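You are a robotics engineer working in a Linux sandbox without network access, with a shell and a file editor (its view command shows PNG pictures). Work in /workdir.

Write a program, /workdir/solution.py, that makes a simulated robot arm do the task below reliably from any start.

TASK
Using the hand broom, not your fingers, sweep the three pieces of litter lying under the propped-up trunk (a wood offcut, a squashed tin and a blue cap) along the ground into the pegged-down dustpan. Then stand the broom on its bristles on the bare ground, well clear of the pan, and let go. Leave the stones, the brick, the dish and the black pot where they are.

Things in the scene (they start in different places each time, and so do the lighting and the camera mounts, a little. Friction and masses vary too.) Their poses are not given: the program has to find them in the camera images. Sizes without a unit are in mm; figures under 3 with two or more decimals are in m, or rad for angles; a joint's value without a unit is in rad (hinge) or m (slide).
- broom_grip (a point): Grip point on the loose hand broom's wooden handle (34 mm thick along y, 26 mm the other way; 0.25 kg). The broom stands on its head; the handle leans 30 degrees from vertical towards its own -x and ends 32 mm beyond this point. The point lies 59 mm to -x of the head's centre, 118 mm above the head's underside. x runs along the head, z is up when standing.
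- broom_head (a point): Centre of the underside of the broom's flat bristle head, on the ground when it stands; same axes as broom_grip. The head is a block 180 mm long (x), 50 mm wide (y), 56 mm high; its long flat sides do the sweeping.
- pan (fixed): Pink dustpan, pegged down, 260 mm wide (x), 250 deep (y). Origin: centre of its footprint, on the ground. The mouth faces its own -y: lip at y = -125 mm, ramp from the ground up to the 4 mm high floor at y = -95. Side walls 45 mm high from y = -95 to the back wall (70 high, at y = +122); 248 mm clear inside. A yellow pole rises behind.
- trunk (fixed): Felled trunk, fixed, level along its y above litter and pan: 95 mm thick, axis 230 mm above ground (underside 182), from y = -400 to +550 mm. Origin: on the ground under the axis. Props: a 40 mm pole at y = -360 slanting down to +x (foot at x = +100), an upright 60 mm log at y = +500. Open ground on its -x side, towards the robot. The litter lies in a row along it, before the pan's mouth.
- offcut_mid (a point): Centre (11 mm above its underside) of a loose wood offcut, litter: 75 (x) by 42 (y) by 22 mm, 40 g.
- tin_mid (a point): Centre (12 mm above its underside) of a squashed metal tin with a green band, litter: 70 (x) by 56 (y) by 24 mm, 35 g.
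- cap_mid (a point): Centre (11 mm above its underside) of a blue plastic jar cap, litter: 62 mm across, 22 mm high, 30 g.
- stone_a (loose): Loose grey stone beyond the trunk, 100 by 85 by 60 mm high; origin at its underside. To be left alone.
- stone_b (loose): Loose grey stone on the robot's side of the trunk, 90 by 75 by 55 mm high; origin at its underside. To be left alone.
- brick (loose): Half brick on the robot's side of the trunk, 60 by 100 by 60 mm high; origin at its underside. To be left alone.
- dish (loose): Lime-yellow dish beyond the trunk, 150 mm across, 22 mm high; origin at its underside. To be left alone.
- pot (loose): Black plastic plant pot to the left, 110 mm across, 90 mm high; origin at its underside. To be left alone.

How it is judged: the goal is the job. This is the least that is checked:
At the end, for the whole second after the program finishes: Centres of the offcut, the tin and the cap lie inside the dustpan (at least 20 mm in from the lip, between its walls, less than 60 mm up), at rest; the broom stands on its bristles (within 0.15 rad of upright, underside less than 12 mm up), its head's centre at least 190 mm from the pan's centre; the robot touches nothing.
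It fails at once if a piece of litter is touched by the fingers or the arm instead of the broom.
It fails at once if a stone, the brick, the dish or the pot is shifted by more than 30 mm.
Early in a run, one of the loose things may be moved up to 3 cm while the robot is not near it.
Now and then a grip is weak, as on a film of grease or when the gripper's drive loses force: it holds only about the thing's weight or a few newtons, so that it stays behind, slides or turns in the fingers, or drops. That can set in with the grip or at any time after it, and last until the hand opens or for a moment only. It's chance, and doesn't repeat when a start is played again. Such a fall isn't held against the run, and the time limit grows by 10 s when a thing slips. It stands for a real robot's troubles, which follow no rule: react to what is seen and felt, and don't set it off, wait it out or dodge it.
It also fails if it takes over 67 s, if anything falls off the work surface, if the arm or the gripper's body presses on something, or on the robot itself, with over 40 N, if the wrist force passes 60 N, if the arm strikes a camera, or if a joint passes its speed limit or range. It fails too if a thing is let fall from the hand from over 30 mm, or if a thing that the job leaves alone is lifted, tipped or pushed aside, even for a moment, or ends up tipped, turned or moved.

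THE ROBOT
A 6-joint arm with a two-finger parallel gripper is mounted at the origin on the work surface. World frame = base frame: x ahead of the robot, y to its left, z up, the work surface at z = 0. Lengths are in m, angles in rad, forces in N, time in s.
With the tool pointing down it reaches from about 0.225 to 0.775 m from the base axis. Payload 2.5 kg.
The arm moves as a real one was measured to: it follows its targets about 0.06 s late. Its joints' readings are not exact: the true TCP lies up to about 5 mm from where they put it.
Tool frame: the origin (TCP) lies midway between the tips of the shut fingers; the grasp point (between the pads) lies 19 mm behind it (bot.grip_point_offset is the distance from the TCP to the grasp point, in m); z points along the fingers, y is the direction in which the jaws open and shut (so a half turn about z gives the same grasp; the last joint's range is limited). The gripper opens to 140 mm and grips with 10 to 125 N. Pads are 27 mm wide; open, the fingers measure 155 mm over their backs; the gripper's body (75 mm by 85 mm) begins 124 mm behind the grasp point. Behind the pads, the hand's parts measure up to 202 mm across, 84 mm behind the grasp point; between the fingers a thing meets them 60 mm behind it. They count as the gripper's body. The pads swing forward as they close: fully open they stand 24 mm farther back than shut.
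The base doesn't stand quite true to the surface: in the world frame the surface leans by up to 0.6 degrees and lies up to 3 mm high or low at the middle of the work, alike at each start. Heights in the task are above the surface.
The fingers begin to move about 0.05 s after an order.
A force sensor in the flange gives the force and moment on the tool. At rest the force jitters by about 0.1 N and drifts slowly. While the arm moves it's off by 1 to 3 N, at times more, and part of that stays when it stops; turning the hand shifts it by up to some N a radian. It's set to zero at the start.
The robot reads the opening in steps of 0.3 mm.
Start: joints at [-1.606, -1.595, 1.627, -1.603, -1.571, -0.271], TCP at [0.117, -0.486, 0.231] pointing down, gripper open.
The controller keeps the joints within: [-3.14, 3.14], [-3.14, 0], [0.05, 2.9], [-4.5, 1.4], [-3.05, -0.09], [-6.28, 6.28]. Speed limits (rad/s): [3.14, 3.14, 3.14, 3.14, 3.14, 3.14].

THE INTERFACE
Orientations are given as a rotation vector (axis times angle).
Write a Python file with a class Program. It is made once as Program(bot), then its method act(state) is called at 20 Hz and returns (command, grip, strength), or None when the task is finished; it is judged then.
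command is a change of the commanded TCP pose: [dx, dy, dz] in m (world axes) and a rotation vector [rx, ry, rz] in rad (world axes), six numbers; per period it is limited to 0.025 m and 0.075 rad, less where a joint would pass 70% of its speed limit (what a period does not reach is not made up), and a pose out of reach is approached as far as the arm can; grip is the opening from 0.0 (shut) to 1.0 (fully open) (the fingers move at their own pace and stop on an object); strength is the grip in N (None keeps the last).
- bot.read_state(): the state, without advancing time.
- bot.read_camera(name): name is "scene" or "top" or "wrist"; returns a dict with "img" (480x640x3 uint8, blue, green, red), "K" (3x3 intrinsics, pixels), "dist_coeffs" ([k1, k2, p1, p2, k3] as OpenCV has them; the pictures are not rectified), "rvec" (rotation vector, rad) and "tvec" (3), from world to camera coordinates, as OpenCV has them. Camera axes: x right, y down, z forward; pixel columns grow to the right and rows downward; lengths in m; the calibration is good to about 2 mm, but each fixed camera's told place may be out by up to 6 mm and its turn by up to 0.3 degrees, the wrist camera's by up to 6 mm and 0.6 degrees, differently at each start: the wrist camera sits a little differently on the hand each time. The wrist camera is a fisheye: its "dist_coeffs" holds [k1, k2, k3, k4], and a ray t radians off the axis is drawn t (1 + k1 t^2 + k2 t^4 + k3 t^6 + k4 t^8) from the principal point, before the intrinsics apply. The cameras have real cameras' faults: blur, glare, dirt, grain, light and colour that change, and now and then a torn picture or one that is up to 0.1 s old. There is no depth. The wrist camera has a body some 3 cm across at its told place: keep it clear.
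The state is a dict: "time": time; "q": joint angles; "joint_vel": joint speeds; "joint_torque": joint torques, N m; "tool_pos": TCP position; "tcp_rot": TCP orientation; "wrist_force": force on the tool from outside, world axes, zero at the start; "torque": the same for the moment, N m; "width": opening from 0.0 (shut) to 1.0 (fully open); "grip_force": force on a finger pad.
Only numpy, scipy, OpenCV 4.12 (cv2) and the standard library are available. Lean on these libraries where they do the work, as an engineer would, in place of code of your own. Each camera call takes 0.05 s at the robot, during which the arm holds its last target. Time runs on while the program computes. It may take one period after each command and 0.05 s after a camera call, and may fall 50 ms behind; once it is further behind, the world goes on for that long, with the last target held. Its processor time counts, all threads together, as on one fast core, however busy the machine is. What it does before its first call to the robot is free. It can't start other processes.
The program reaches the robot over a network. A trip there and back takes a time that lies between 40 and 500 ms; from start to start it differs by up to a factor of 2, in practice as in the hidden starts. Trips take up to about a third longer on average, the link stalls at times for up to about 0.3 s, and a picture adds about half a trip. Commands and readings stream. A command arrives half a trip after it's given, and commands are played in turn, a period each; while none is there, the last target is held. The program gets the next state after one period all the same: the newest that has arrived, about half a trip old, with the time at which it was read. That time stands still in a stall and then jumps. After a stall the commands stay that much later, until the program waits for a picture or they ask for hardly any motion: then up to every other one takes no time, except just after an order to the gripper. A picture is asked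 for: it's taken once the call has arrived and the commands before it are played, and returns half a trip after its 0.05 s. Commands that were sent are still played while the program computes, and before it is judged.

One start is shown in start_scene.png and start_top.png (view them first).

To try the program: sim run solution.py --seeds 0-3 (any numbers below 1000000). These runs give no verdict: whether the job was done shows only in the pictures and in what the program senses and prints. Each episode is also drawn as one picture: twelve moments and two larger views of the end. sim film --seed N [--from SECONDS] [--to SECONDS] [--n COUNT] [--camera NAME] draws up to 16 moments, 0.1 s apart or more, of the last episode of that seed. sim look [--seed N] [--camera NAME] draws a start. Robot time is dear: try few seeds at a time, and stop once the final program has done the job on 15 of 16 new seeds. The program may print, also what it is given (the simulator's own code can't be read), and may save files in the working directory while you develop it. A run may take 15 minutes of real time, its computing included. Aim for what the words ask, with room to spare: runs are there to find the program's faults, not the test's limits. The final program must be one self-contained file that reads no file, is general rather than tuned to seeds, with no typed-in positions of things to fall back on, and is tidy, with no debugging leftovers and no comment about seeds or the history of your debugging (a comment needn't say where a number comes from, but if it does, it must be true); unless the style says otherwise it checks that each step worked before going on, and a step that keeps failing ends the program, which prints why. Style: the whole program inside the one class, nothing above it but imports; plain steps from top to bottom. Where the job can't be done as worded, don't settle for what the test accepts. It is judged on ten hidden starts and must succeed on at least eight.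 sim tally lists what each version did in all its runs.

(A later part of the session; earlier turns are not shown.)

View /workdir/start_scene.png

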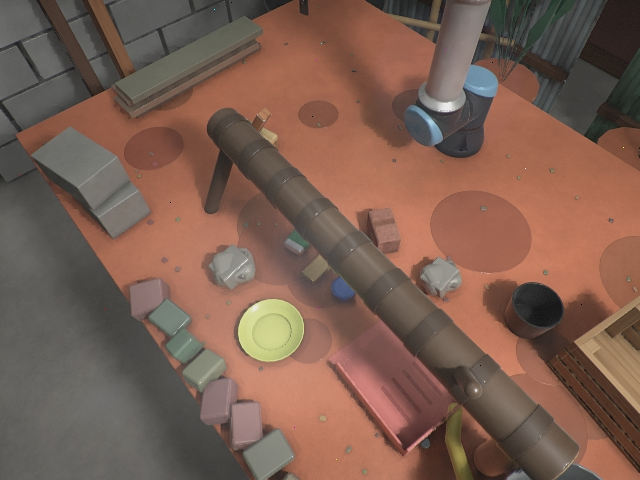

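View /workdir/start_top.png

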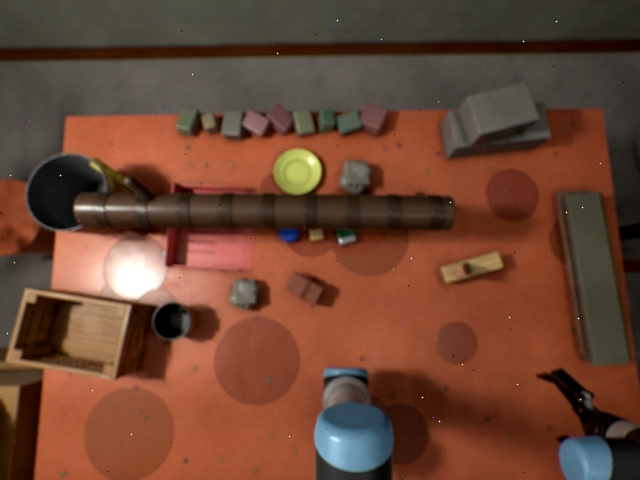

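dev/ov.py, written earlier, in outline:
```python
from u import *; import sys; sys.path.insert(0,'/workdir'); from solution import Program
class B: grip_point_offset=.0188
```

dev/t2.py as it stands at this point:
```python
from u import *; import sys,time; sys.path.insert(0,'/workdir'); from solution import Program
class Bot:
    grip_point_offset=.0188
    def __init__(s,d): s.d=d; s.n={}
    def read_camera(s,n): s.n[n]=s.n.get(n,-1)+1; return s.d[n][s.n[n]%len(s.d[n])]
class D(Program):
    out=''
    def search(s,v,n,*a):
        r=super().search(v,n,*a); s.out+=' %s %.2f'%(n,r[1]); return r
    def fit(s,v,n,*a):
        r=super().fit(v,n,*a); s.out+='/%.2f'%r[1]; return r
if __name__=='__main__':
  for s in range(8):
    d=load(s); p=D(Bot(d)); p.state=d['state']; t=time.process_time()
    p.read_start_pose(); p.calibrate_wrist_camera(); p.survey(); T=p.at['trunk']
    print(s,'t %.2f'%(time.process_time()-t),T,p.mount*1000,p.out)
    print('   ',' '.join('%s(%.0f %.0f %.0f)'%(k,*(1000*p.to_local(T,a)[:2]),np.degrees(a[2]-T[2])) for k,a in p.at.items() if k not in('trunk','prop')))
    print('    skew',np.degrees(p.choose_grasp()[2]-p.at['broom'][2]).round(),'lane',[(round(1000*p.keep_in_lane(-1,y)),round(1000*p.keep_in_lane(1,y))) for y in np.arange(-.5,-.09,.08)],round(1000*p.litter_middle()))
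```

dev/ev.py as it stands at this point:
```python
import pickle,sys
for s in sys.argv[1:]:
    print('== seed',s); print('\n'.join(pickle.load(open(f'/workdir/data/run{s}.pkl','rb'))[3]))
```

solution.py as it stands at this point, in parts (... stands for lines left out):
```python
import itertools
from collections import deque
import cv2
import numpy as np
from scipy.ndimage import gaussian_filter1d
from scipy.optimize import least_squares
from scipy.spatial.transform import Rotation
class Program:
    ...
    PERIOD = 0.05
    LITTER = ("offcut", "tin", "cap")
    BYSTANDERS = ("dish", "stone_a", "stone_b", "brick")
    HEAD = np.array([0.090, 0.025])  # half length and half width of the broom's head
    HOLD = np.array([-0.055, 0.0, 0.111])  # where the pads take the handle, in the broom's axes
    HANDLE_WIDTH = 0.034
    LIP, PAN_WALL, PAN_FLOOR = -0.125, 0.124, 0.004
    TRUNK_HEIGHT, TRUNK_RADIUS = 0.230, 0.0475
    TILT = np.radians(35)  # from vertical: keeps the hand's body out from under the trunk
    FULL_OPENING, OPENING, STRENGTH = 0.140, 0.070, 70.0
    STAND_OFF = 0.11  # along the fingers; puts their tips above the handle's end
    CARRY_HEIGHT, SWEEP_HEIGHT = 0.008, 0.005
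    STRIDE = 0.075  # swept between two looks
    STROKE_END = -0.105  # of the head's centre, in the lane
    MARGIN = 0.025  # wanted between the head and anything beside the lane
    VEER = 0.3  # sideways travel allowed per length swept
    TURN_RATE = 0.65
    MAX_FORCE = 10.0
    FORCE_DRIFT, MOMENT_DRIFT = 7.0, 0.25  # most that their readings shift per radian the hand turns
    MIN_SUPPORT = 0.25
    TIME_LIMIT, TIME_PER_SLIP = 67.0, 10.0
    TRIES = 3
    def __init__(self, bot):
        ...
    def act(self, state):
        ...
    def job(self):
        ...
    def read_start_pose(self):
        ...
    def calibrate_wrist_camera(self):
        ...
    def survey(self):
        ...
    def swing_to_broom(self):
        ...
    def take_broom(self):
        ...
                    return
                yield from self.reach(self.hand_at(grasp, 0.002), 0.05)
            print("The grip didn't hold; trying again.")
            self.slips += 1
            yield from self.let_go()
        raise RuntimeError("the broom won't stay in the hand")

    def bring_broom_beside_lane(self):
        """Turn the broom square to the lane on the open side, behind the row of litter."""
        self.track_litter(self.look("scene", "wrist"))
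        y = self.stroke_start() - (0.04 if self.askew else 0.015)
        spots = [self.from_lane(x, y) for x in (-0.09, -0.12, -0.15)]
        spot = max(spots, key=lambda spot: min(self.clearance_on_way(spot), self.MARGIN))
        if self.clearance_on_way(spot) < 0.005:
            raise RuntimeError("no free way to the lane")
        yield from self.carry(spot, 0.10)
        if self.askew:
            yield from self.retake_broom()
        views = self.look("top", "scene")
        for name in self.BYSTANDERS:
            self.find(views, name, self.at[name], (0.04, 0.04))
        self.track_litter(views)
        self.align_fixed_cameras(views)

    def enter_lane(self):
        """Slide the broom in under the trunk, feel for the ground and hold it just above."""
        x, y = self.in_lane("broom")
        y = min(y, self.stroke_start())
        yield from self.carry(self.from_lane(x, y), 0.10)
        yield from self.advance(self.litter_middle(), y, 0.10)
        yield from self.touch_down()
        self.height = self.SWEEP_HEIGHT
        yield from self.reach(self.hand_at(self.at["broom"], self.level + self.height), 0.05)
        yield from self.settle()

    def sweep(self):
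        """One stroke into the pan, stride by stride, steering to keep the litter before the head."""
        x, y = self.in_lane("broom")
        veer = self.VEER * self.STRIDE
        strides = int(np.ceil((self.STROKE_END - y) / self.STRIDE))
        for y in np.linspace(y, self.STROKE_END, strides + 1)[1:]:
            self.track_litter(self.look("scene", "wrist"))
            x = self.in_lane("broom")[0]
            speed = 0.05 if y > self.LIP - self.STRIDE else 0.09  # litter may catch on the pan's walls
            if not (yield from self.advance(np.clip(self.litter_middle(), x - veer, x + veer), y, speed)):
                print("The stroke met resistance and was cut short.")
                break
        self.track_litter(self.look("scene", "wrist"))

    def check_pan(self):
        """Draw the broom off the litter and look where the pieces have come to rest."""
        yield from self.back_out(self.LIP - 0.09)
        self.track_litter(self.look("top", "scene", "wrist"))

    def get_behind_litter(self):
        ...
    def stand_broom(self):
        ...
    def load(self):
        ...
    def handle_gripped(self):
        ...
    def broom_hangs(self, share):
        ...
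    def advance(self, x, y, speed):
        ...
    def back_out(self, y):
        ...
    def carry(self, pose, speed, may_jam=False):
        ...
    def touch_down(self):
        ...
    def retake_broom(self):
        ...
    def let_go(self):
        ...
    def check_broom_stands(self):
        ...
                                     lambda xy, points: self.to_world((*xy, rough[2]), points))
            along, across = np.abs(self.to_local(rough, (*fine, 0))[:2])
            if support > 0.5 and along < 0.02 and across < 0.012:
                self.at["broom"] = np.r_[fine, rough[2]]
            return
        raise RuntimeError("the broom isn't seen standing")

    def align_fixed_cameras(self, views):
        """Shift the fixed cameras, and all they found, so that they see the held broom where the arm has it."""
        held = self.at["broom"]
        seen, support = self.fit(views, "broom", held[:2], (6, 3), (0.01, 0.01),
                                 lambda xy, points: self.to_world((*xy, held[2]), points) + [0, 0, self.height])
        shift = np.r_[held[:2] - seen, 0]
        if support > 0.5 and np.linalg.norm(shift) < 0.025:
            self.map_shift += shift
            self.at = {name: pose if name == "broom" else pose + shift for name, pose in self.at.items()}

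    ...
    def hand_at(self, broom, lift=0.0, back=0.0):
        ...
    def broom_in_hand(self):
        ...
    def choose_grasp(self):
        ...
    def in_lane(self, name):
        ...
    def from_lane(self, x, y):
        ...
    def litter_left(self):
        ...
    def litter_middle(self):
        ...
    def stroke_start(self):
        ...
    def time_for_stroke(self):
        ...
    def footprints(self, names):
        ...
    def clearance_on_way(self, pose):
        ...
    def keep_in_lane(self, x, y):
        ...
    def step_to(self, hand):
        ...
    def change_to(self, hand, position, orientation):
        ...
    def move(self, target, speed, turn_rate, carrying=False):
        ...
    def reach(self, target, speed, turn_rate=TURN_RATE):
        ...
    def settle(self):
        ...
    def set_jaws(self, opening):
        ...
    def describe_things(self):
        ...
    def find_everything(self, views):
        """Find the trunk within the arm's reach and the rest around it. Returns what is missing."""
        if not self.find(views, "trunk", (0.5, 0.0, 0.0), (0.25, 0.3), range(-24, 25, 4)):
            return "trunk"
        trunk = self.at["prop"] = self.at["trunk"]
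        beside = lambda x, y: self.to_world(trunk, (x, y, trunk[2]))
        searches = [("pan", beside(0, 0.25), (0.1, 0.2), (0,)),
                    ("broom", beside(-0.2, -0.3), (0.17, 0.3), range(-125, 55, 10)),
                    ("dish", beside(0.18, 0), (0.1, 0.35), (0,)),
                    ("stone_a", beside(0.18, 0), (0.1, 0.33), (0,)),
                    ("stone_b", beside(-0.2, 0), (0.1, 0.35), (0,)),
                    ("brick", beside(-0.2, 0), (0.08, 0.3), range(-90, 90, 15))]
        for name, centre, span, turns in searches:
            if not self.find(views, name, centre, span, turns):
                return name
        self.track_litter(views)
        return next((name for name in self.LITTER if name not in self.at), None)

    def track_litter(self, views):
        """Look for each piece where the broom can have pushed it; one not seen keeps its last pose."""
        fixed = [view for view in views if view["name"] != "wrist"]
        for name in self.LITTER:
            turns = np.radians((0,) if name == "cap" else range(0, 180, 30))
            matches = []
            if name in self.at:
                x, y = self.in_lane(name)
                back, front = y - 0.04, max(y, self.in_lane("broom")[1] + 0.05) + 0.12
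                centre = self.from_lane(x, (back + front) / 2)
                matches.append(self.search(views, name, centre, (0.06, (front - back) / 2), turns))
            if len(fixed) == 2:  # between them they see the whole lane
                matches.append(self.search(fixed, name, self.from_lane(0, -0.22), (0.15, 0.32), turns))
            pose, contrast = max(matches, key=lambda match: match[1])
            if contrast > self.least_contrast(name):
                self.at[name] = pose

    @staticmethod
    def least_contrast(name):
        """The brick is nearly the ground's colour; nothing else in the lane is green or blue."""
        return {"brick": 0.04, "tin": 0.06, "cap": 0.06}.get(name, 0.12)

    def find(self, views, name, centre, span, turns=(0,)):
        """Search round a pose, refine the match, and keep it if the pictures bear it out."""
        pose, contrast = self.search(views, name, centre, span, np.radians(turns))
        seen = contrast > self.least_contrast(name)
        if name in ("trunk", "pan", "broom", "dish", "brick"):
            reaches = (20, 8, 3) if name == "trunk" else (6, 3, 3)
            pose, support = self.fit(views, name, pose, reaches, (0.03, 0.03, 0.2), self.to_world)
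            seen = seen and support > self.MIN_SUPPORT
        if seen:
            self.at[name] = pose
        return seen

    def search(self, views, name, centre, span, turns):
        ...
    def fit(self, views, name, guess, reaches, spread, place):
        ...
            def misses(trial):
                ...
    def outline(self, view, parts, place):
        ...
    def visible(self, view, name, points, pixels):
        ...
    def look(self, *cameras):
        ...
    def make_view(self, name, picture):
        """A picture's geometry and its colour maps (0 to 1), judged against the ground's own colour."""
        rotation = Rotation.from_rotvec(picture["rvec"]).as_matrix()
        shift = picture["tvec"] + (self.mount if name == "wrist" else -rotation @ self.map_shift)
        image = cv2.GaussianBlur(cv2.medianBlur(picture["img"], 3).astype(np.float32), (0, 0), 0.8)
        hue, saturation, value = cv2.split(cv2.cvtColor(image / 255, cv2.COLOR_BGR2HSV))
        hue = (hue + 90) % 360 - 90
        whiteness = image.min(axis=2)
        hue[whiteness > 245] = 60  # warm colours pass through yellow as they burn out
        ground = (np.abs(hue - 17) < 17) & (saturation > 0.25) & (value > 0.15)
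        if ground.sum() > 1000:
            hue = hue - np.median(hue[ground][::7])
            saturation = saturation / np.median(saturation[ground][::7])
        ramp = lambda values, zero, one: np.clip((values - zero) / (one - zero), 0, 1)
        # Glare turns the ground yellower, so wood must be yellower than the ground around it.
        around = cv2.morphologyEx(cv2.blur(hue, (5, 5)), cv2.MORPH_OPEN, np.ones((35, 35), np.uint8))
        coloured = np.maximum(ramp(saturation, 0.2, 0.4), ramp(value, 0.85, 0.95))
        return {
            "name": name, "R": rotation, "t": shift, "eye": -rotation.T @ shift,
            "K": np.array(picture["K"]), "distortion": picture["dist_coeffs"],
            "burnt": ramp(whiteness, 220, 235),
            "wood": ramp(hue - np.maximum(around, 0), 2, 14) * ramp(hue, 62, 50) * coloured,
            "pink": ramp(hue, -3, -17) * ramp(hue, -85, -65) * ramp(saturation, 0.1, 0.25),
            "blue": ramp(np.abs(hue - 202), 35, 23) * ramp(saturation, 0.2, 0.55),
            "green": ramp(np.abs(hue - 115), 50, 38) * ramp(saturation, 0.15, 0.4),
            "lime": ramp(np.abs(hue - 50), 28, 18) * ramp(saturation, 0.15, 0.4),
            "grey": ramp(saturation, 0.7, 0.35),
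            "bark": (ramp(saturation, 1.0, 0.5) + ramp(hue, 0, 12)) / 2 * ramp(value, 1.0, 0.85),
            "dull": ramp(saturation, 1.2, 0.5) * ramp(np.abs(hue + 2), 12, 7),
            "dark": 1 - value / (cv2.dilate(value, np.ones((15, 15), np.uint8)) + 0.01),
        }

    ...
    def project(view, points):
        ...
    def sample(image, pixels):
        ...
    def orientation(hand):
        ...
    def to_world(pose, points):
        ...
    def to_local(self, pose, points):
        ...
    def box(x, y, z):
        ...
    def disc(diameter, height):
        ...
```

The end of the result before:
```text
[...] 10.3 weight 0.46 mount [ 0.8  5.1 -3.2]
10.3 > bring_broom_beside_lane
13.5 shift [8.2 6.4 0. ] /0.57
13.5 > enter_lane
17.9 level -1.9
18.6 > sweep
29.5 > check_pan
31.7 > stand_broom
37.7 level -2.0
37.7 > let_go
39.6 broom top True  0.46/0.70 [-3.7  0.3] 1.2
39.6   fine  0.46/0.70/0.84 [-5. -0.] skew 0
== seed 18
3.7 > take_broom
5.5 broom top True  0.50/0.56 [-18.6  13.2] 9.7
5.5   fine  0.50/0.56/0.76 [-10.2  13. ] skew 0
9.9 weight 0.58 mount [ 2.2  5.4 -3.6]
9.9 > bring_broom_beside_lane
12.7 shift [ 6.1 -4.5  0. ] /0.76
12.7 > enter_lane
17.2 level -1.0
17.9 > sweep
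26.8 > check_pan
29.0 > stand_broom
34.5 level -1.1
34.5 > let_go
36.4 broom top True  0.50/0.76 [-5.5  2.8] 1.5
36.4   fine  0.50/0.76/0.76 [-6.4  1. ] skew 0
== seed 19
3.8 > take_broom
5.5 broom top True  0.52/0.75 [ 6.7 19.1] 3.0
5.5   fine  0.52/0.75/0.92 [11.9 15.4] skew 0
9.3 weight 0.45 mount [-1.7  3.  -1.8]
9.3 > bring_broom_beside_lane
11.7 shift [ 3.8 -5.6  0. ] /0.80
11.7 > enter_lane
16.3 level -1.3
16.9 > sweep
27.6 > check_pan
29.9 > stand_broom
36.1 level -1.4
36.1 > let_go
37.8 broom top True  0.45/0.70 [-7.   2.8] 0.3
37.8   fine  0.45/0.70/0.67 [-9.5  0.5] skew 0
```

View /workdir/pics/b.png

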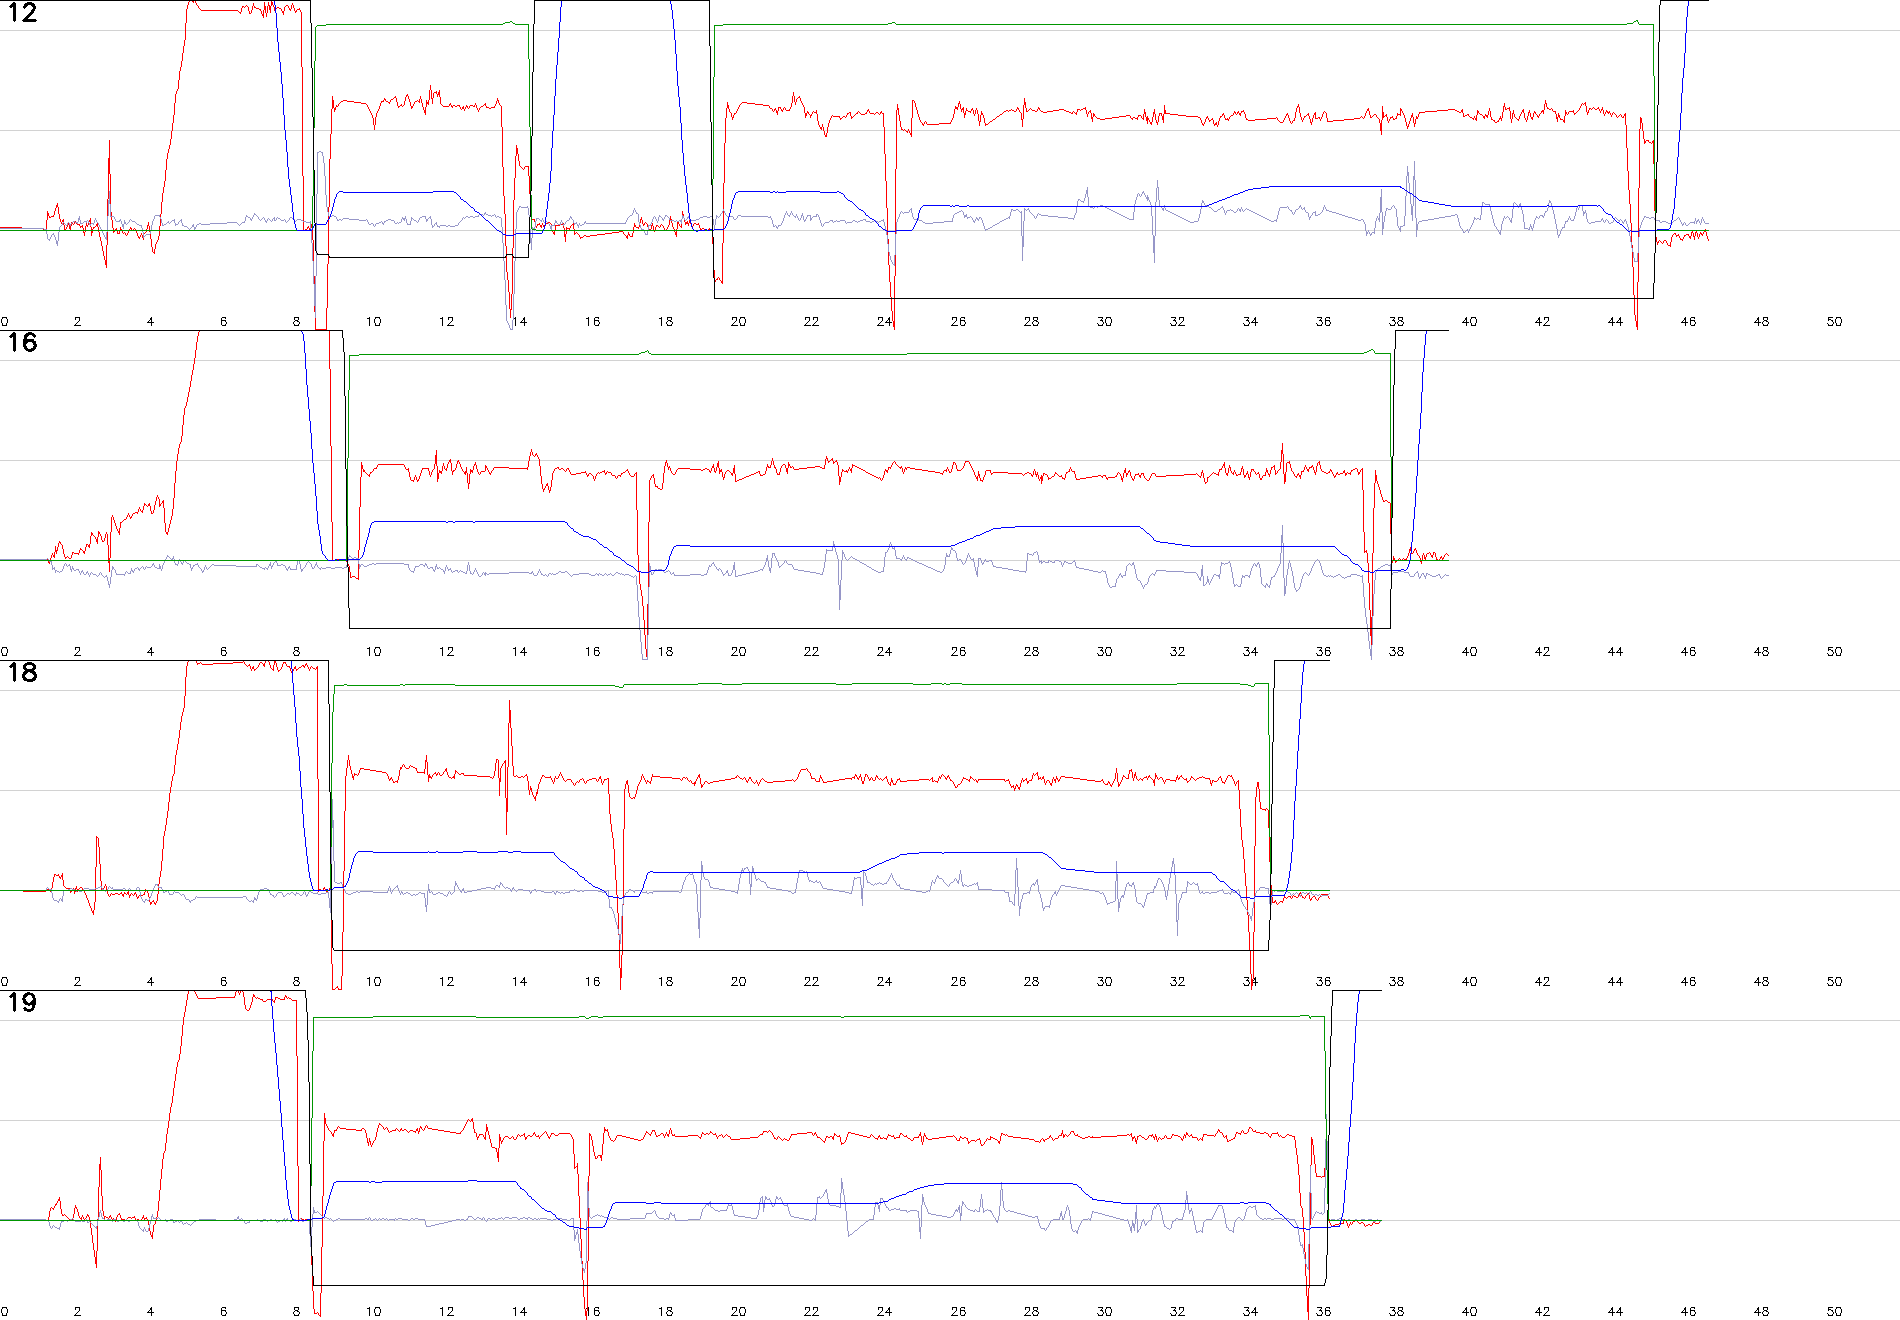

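```bash
cd /workdir/dev; python3 ev.py 18; python3 - <<'E'
from ov import *
log,pics,at,ev,mount=pickle.load(open('../data/run18.pkl','rb'))
p=Program(B()); p.mount=mount; ims=[]
for i in (1,2,3,4,5,8):
    t,n,c,h,st,a=pics[i]; nxt=next(x[5] for x in pics[i+1:] if x[4]['time']>st['time']); v=p.make_view(n,c)
    ims.append(draw(p,v,c['img'],nxt,['broom','offcut','tin','cap','pan','dish','brick','stone_b','stone_a','trunk'],2)[160:760,300:1100])
cv2.imwrite('../pics/a.png',np.vstack([np.hstack(ims[i:i+2]) for i in(0,2,4)]))
E
```

View /workdir/pics/a.png

```text
== seed 18
0.0 bro [ -83 -650] off [ -36 -144] tin [   0 -224] cap [   8 -308]  0.60 0.50 0.60  pan [0 0]  0.40/0.83 broom [ -83 -650]  0.51/0.74 dish [ 181 -258]  0.74/0.94 stone_a [ 157 -441]  0.63 stone_b [-200  -83]  0.60 brick [-186 -273]  0.29/0.76
3.7 > take_broom
5.5 broom top True  0.50/0.56 [-18.6  13.2] 9.7
5.5   fine  0.50/0.56/0.76 [-10.2  13. ] skew 0
9.9 weight 0.58 mount [ 2.2  5.4 -3.6]
9.9 > bring_broom_beside_lane
9.9 bro [ -81 -634] off [ -56 -184] tin [   0 -228] cap [   8 -312]  0.19 0.42 0.62 
12.7 bro [ -90 -412] off [ -40 -148] tin [   0 -228] cap [   8 -308]  0.62 0.61 0.51 0.50 0.62 0.61  dish [ 181 -258]  0.72/0.92 stone_a [ 157 -441]  0.64 stone_b [-200  -83]  0.59 brick [-186 -273]  0.27/0.75
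12.7 shift [ 6.1 -4.5  0. ] /0.76
12.7 > enter_lane
17.2 level -1.0
17.9 > sweep
17.9 bro [ -23 -408] off [ -88 -176] tin [   0 -228] cap [   4 -308]  0.18 0.50 0.67 
19.4 bro [ -26 -347] off [ -88 -176] tin [  -8 -200] cap [   8 -247]  0.08 0.43 0.68 
21.0 bro [ -26 -287] off [ -28 -216] tin [  -8 -132] cap [   8 -190]  0.15 0.37 0.68 
22.5 bro [ -10 -226] off [  12 -188] tin [-20 -96] cap [  28 -131]  0.59 0.39 0.67 
24.7 bro [  -3 -166] off [  28 -132] tin [-28 -84] cap [ 48 -67]  0.58 0.47 0.66 
26.8 bro [   9 -105] off [ 32 -65] tin [-32 -38] cap [56 -9]  0.61 0.50 0.65 
26.8 > check_pan
29.0 bro [ -10 -226] off [ 32 -57] tin [-48 -24] cap [ 48 -16]  0.61 0.60 0.51 0.59 0.56 0.58 
29.0 > stand_broom
34.5 level -1.1
34.5 > let_go
36.4 broom top True  0.50/0.76 [-5.5  2.8] 1.5
36.4   fine  0.50/0.76/0.76 [-6.4  1. ] skew 0
```

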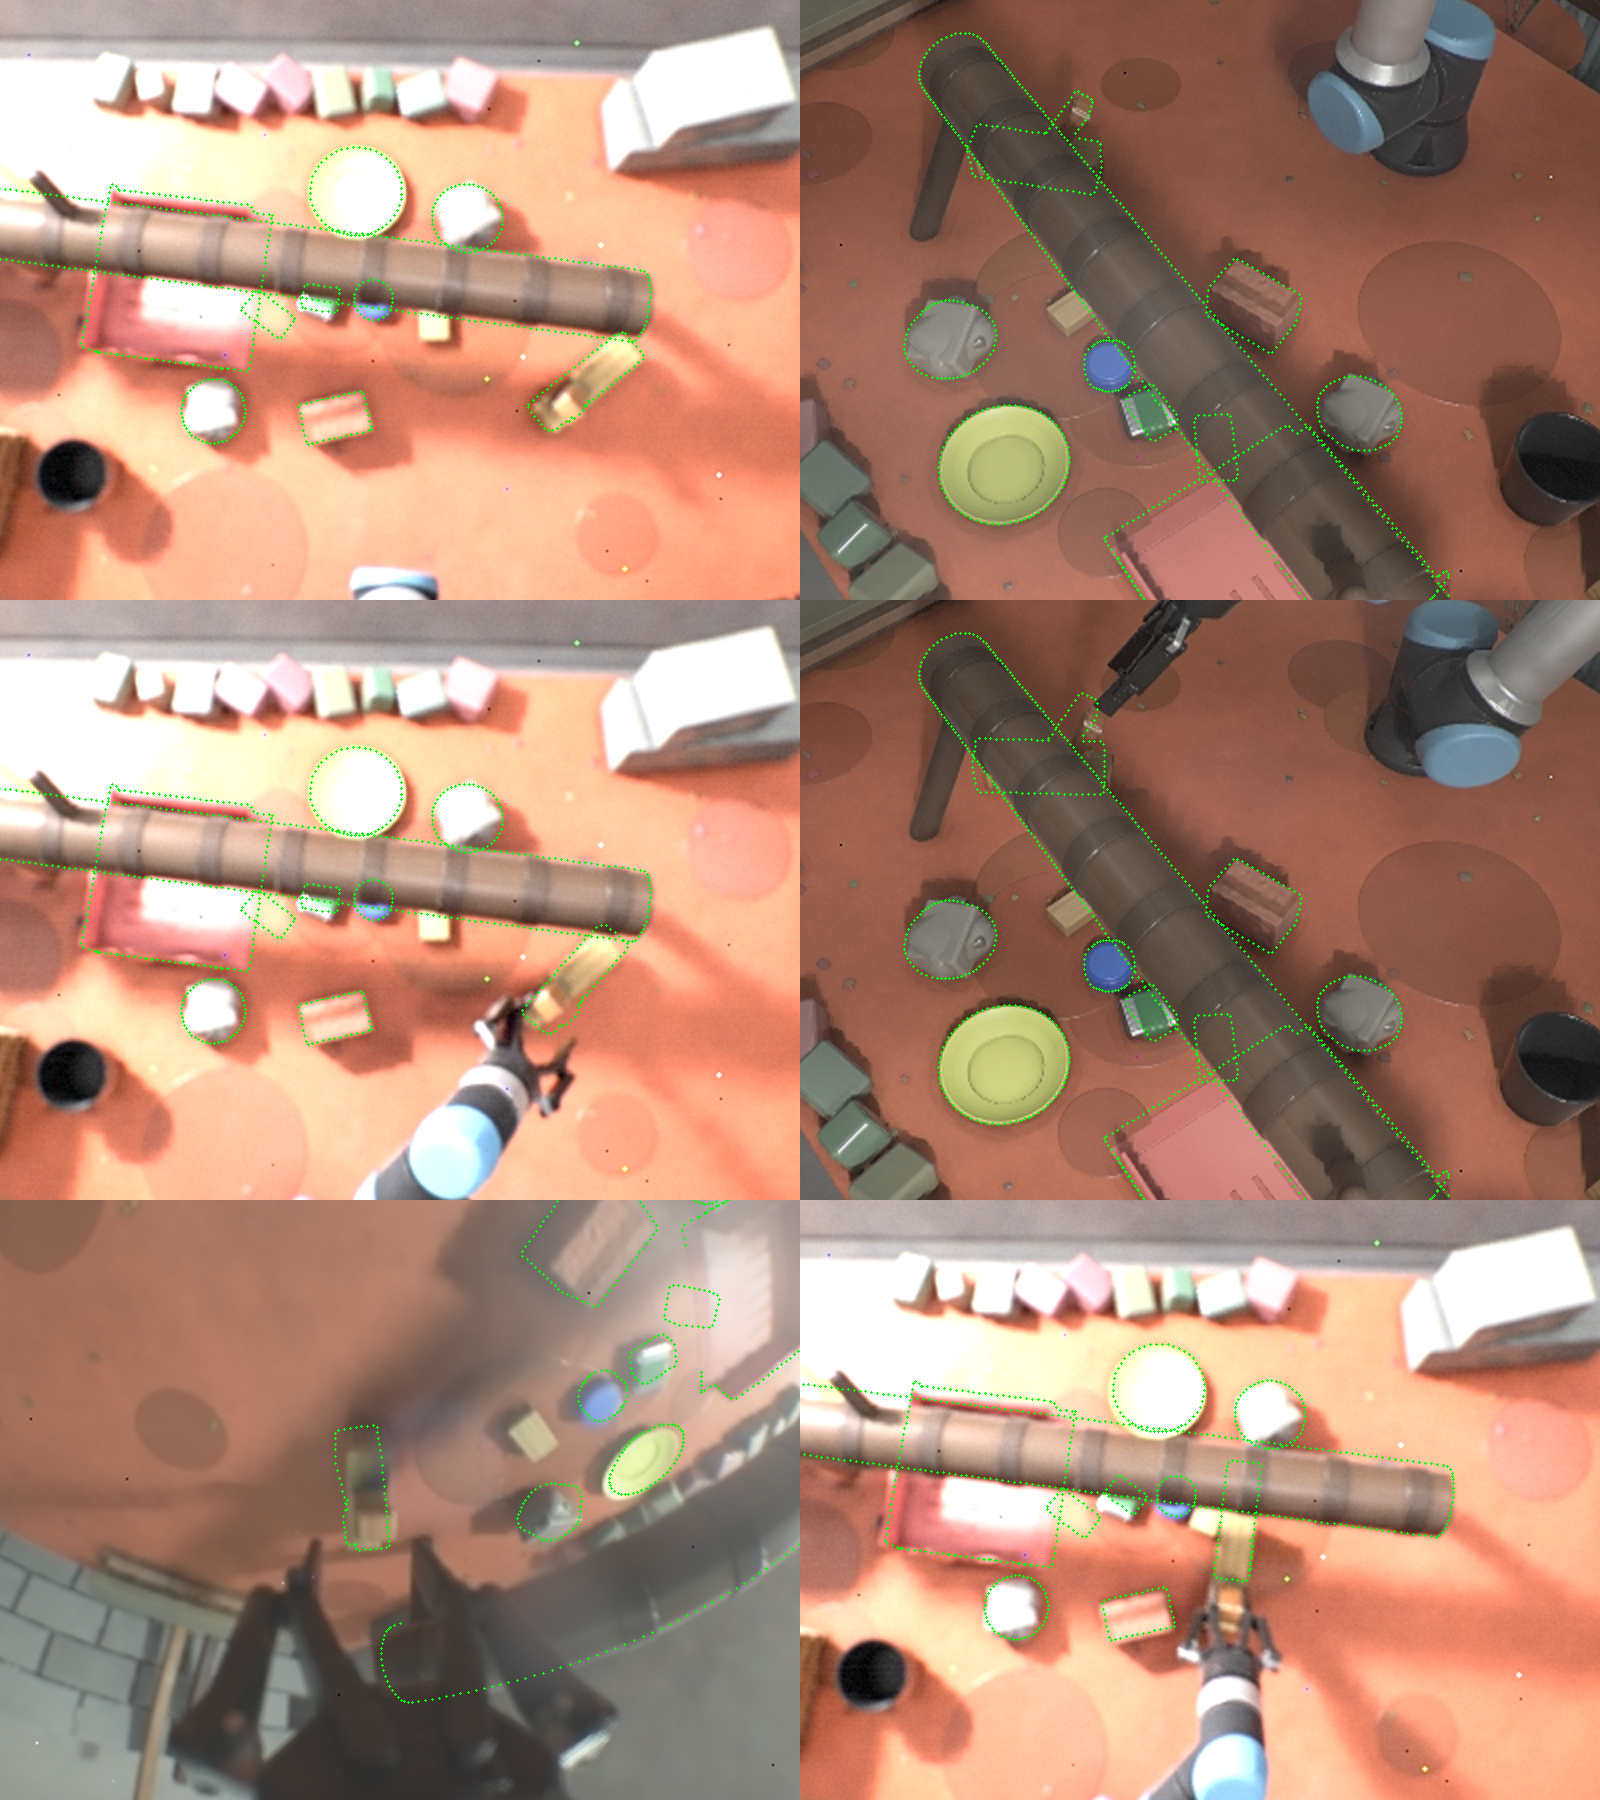

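```bash
cd /workdir; python3 - <<'E'
s=open('solution.py').read()
def rep(a,b):
    global s
    assert s.count(a)==1,a
    s=s.replace(a,b)
def span(a,b): return s[s.index(a):s.index(b)]
rep(span('    def track_litter(self','    def find(self'),'''    def find_litter(self, views):
        """Search the whole lane; a piece that isn't seen keeps its last pose."""
        for name in self.LITTER:
            self.find(views, name, self.from_lane(0, -0.22), (0.15, 0.32), self.litter_turns(name))

    def track_litter(self):
        """Look for each piece only where the last stride can have pushed it."""
        views = self.look("scene", "wrist")
        for name in self.LITTER:
            x, y = self.in_lane(name)
            back, front = y - 0.04, max(y, self.in_lane("broom")[1] + 0.05) + 0.12
            centre = self.from_lane(x, (back + front) / 2)
            self.find(views, name, centre, (0.06, (front - back) / 2), self.litter_turns(name))

    @staticmethod
    def litter_turns(name):
        return (0,) if name == "cap" else range(0, 180, 30)

''')
rep('        seen = contrast > self.least_contrast(name)\n','''        # The brick is nearly the ground's colour; nothing else in the lane is green or blue.
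        seen = contrast > {"brick": 0.04, "tin": 0.06, "cap": 0.06}.get(name, 0.12)
''')
rep(span('    def bring_broom_beside_lane','        spots = '),'''    def bring_broom_beside_lane(self):
        """Turn the broom square to the lane on the open side, behind the row of litter."""
        self.find_litter(self.look("top", "scene", "wrist"))
        before_prop = self.to_local(self.at["pan"], self.to_world(self.at["trunk"], (0, -0.235, 0)))[1]
        y = min(self.stroke_start() - 0.015, before_prop) - (0.025 if self.askew else 0)
''')
rep('''        views = self.look("top", "scene")
        for name in self.BYSTANDERS:
            self.find(views, name, self.at[name], (0.04, 0.04))
        self.track_litter(views)
        self.align_fixed_cameras(views)
''','''        top, scene, wrist = self.look("top", "scene", "wrist")
        for name in self.BYSTANDERS:
            self.find([top, scene], name, self.at[name], (0.04, 0.04))
        self.find_litter([top, scene, wrist])
        self.align_fixed_cameras([top, scene])
''')
rep('''            self.track_litter(self.look("scene", "wrist"))
            x = self''','''            x = self''')
rep('''                break
        self.track_litter(self.look("scene", "wrist"))
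''','''                return
            self.track_litter()
''')
rep('''        x, y = self.in_lane("broom")
        veer =''','''        y = self.in_lane("broom")[1]
        veer =''')
rep('self.track_litter(self.look("top", "scene", "wrist"))','self.find_litter(self.look("top", "scene", "wrist"))')
rep('self.track_litter(views)','self.find_litter(views)')
rep('"burnt": ramp(whiteness, 220, 235),','"burnt": np.maximum(ramp(whiteness, 220, 235), 0.7 * ramp(value, 0.94, 0.99)),')
open('solution.py','w').write(s)
s=open('dev/wrap.txt').read()
a=s.index("    def track_litter"); b=s.index("    def align_fixed")
s=s[:a]+'''    def tell(s):
        s.say(' '.join('%s %s'%(n[:3],(1000*s.in_lane(n)).round().astype(int)) for n in('broom',)+s.LITTER if n in s.at),s.sc,getattr(s,'acc','')); s.acc=s.sc=''
    def track_litter(s): s.sc=''; super().track_litter(); s.tell()
    def find_litter(s,v): s.sc=''; super().find_litter(v); s.tell()
'''+s[b:]
s=s.replace("        elif 'pan' in s.at","        elif n in s.LITTER: s.sc+=s.out\n        elif 'pan' in s.at")
open('dev/wrap.txt','w').write(s)
E
cd dev; cat > t8.py <<'E'
from ov import *; from t2 import D; import glob,re
for s in sorted(int(re.findall(r'\d+',f)[0]) for f in glob.glob('../data/run*.pkl')):
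    log,pics,at,ev,mount=pickle.load(open(f'/workdir/data/run{s}.pkl','rb'))
    p=D(B()); p.mount=mount
    sv=[x for x in pics if x[1]!='wrist'][:2]; ok=p.find_everything([p.make_view(x[1],x[2]) for x in sv])
    f=lambda:' '.join(str((1000*p.in_lane(n)).round().astype(int)) for n in p.LITTER)
    print(s,ok,p.out); line='     survey '+f(); pan0=next(x for x in pics if 'pan' in x[5])[5]['pan']
    for i in range(3,len(pics)-2):
        g=pics[i:i+3]
        if [x[1] for x in g]==['top','scene','wrist'] and g[0][4]['time']==g[2][4]['time'] and (g[0][0] in('check_pan','sweep') or i==3):
            p.at=dict(g[0][5]); p.map_shift=p.at['pan']-pan0; p.out=''; V=[p.make_view(x[1],x[2]) for x in g]
            p.find_litter(V); line+=' | '+f()+re.sub('[a-z]+ ','',p.out)
    print(line)
E
python3 t8.py
```

```text
0 None  trunk 0.41/0.69 pan 0.40/0.65 broom 0.52/0.90 dish 0.77/0.91 stone_a 0.66 stone_b 0.62 brick 0.14/0.52 offcut 0.41 tin 0.25 cap 0.30
     survey [  -4 -252] [ -12 -352] [ -16 -428] | [  -4 -252] [  -4 -352] [ -24 -440] 0.41 0.32 0.32 | [-44 -20] [ -8 -32] [ 60 -44] 0.34 0.18 0.42
1 None  trunk 0.43/0.75 pan 0.43/0.91 broom 0.55/0.81 dish 0.74/0.92 stone_a 0.64 stone_b 0.68 brick 0.16/0.48 offcut 0.64 tin 0.58 cap 0.64
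     survey [   4 -404] [ -20 -220] [  -4 -304] | [ 12 -48] [-64 -28] [12  0] 0.45 0.44 0.51
2 None  trunk 0.41/0.64 pan 0.43/0.56 broom 0.55/0.92 dish 0.77/0.86 stone_a 0.68 stone_b 0.64 brick 0.17/0.61 offcut 0.50 tin 0.42 cap 0.42
     survey [   4 -328] [  20 -244] [   4 -420] | [   8 -336] [  24 -248] [   4 -432] 0.57 0.41 0.55 | [-4 16] [ 4 48] [  8 -40] 0.36 0.09 0.34
5 None  trunk 0.30/0.66 pan 0.49/0.94 broom 0.59/0.80 dish 0.73/0.99 stone_a 0.70 stone_b 0.66 brick 0.27/0.74 offcut 0.56 tin 0.38 cap 0.54
     survey [   4 -396] [  12 -300] [  12 -220] | [   8 -400] [  16 -300] [  12 -220] 0.57 0.35 0.48 | [  8 -56] [  8 -12] [ 4 40] 0.29 0.33 0.28
6 None  trunk 0.37/0.63 pan 0.39/0.84 broom 0.52/0.85 dish 0.82/1.00 stone_a 0.68 stone_b 0.66 brick 0.16/0.62 offcut 0.49 tin 0.49 cap 0.62
     survey [ -16 -312] [ -12 -232] [  12 -412] | [ -16 -316] [ -12 -232] [  12 -416] 0.59 0.49 0.64 | [-24 -48] [-28   0] [ 48 -40] 0.44 0.34 0.50
7 None  trunk 0.39/0.60 pan 0.40/0.64 broom 0.58/0.95 dish 0.81/1.00 stone_a 0.58 stone_b 0.65 brick 0.23/0.67 offcut 0.55 tin 0.45 cap 0.49
     survey [   4 -428] [  16 -248] [  -4 -336] | [   8 -432] [  20 -252] [  -8 -340] 0.58 0.47 0.59 | [  60 -164] [  68 -108] [   8 -140] 0.56 0.39 0.55 | [ 80 -72] [ 92 -24] [ 24 -44] 0.51 0.38 0.51
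8 None  trunk 0.25/0.45 pan 0.51/0.78 broom 0.43/0.95 dish 0.81/0.99 stone_a 0.72 stone_b 0.68 brick 0.18/0.63 offcut 0.60 tin 0.48 cap 0.67
     survey [  -4 -404] [   0 -224] [   0 -312] | [  -4 -404] [   0 -220] [   0 -312] 0.60 0.47 0.67 | [ 24 -52] [-36  16] [20  0] 0.46 0.45 0.60
9 None  trunk 0.30/0.57 pan 0.41/0.83 broom 0.32/0.79 dish 0.74/0.83 stone_a 0.59 stone_b 0.55 brick 0.17/0.66 offcut 0.41 tin 0.34 cap 0.42
     survey [ -24 -244] [ -28 -332] [ -28 -428] | [  -8 -252] [ -28 -336] [ -32 -436] 0.48 0.37 0.52 | [-8 56] [-16  20] [  0 -40] 0.34 0.14 0.35
10 None  trunk 0.41/0.71 pan 0.40/0.83 broom 0.59/0.94 dish 0.78/0.97 stone_a 0.74 stone_b 0.70 brick 0.22/0.61 offcut 0.52 tin 0.49 cap 0.50
     survey [ -20 -388] [ -20 -212] [ -12 -292] | [ -20 -392] [ -20 -212] [  -8 -300] 0.59 0.51 0.61 | [ 16 -56] [-72 -32] [12  0] 0.54 0.54 0.56
11 None  trunk 0.48/0.72 pan 0.32/0.54 broom 0.50/1.00 dish 0.69/0.91 stone_a 0.72 stone_b 0.63 brick 0.15/0.53 offcut 0.44 tin 0.25 cap 0.59
     survey [   8 -244] [   8 -332] [  20 -424] | [  20 -240] [  24 -332] [  32 -424] 0.60 0.34 0.62 | [-52 -28] [ 16 -24] [ 88 -44] 0.52 0.28 0.60
12 None  trunk 0.36/0.68 pan 0.44/0.94 broom 0.49/0.86 dish 0.75/1.00 stone_a 0.65 stone_b 0.66 brick 0.13/0.38 offcut 0.55 tin 0.43 cap 0.54
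     survey [  28 -388] [   0 -300] [   8 -208] | [  28 -392] [   0 -304] [   8 -212] 0.59 0.45 0.58 | [ 52 -56] [-16 -24] [-72 -44] 0.54 0.35 0.51
13 None  trunk 0.38/0.65 pan 0.47/0.92 broom 0.54/0.94 dish 0.80/0.99 stone_a 0.64 stone_b 0.63 brick 0.14/0.58 offcut 0.53 tin 0.23 cap 0.56
     survey [   4 -340] [  16 -264] [  32 -428] | [  12 -340] [  24 -264] [  44 -428] 0.58 0.37 0.55 | [-12 -48] [24  0] [ 72 -44] 0.47 0.47 0.61
14 None  trunk 0.41/0.73 pan 0.40/0.90 broom 0.66/0.97 dish 0.79/1.00 stone_a 0.74 stone_b 0.70 brick 0.33/0.93 offcut 0.56 tin 0.51 cap 0.66
     survey [ -12 -412] [ -16 -232] [   0 -316] | [  -8 -416] [ -16 -236] [   0 -320] 0.56 0.44 0.62 | [ 12 -52] [-52 -32] [24  0] 0.53 0.34 0.49
15 None  trunk 0.47/0.73 pan 0.34/0.80 broom 0.56/0.94 dish 0.79/1.00 stone_a 0.72 stone_b 0.68 brick 0.29/0.82 offcut 0.59 tin 0.24 cap 0.49
     survey [   4 -376] [  -4 -208] [   8 -284] | [   4 -380] [   4 -208] [   8 -292] 0.52 0.14 0.47 | [ 24 -48] [-40 -32] [24 -8] 0.41 0.29 0.50
16 None  trunk 0.37/0.66 pan 0.35/0.79 broom 0.50/0.78 dish 0.70/0.76 stone_a 0.48 stone_b 0.67 brick 0.22/0.55 offcut 0.57 tin 0.44 cap 0.58
     survey [ -32 -376] [ -24 -288] [  -4 -200] | [ -32 -384] [ -24 -288] [  -4 -204] 0.65 0.51 0.57 | [ 20 -48] [16  8] [12 60] 0.54 0.36 0.50
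17 None  trunk 0.38/0.60 pan 0.36/0.76 broom 0.48/0.79 dish 0.74/0.80 stone_a 0.65 stone_b 0.66 brick 0.22/0.51 offcut 0.59 tin 0.59 cap 0.56
     survey [   4 -224] [  12 -412] [ -12 -304] | [   8 -228] [  16 -412] [ -12 -308] 0.61 0.47 0.55 | [32  8] [ 44 -48] [-28 -40] 0.44 0.47 0.59
18 None  trunk 0.35/0.66 pan 0.36/0.83 broom 0.46/0.74 dish 0.75/0.94 stone_a 0.64 stone_b 0.61 brick 0.29/0.76 offcut 0.55 tin 0.50 cap 0.60
     survey [  -8 -404] [   0 -224] [   4 -308] | [  -4 -412] [   4 -224] [  12 -312] 0.58 0.40 0.57 | [ 40 -56] [-48 -24] [56 -4] 0.65 0.45 0.53
19 None  trunk 0.34/0.60 pan 0.48/0.82 broom 0.52/0.92 dish 0.82/1.00 stone_a 0.69 stone_b 0.66 brick 0.20/0.65 offcut 0.39 tin 0.11 cap 0.37
     survey [  12 -244] [   8 -424] [  12 -320] | [  20 -244] [  20 -424] [  16 -332] 0.52 0.31 0.51 | [-20 -32] [ 40 -52] [44  8] 0.53 0.40 0.54
```

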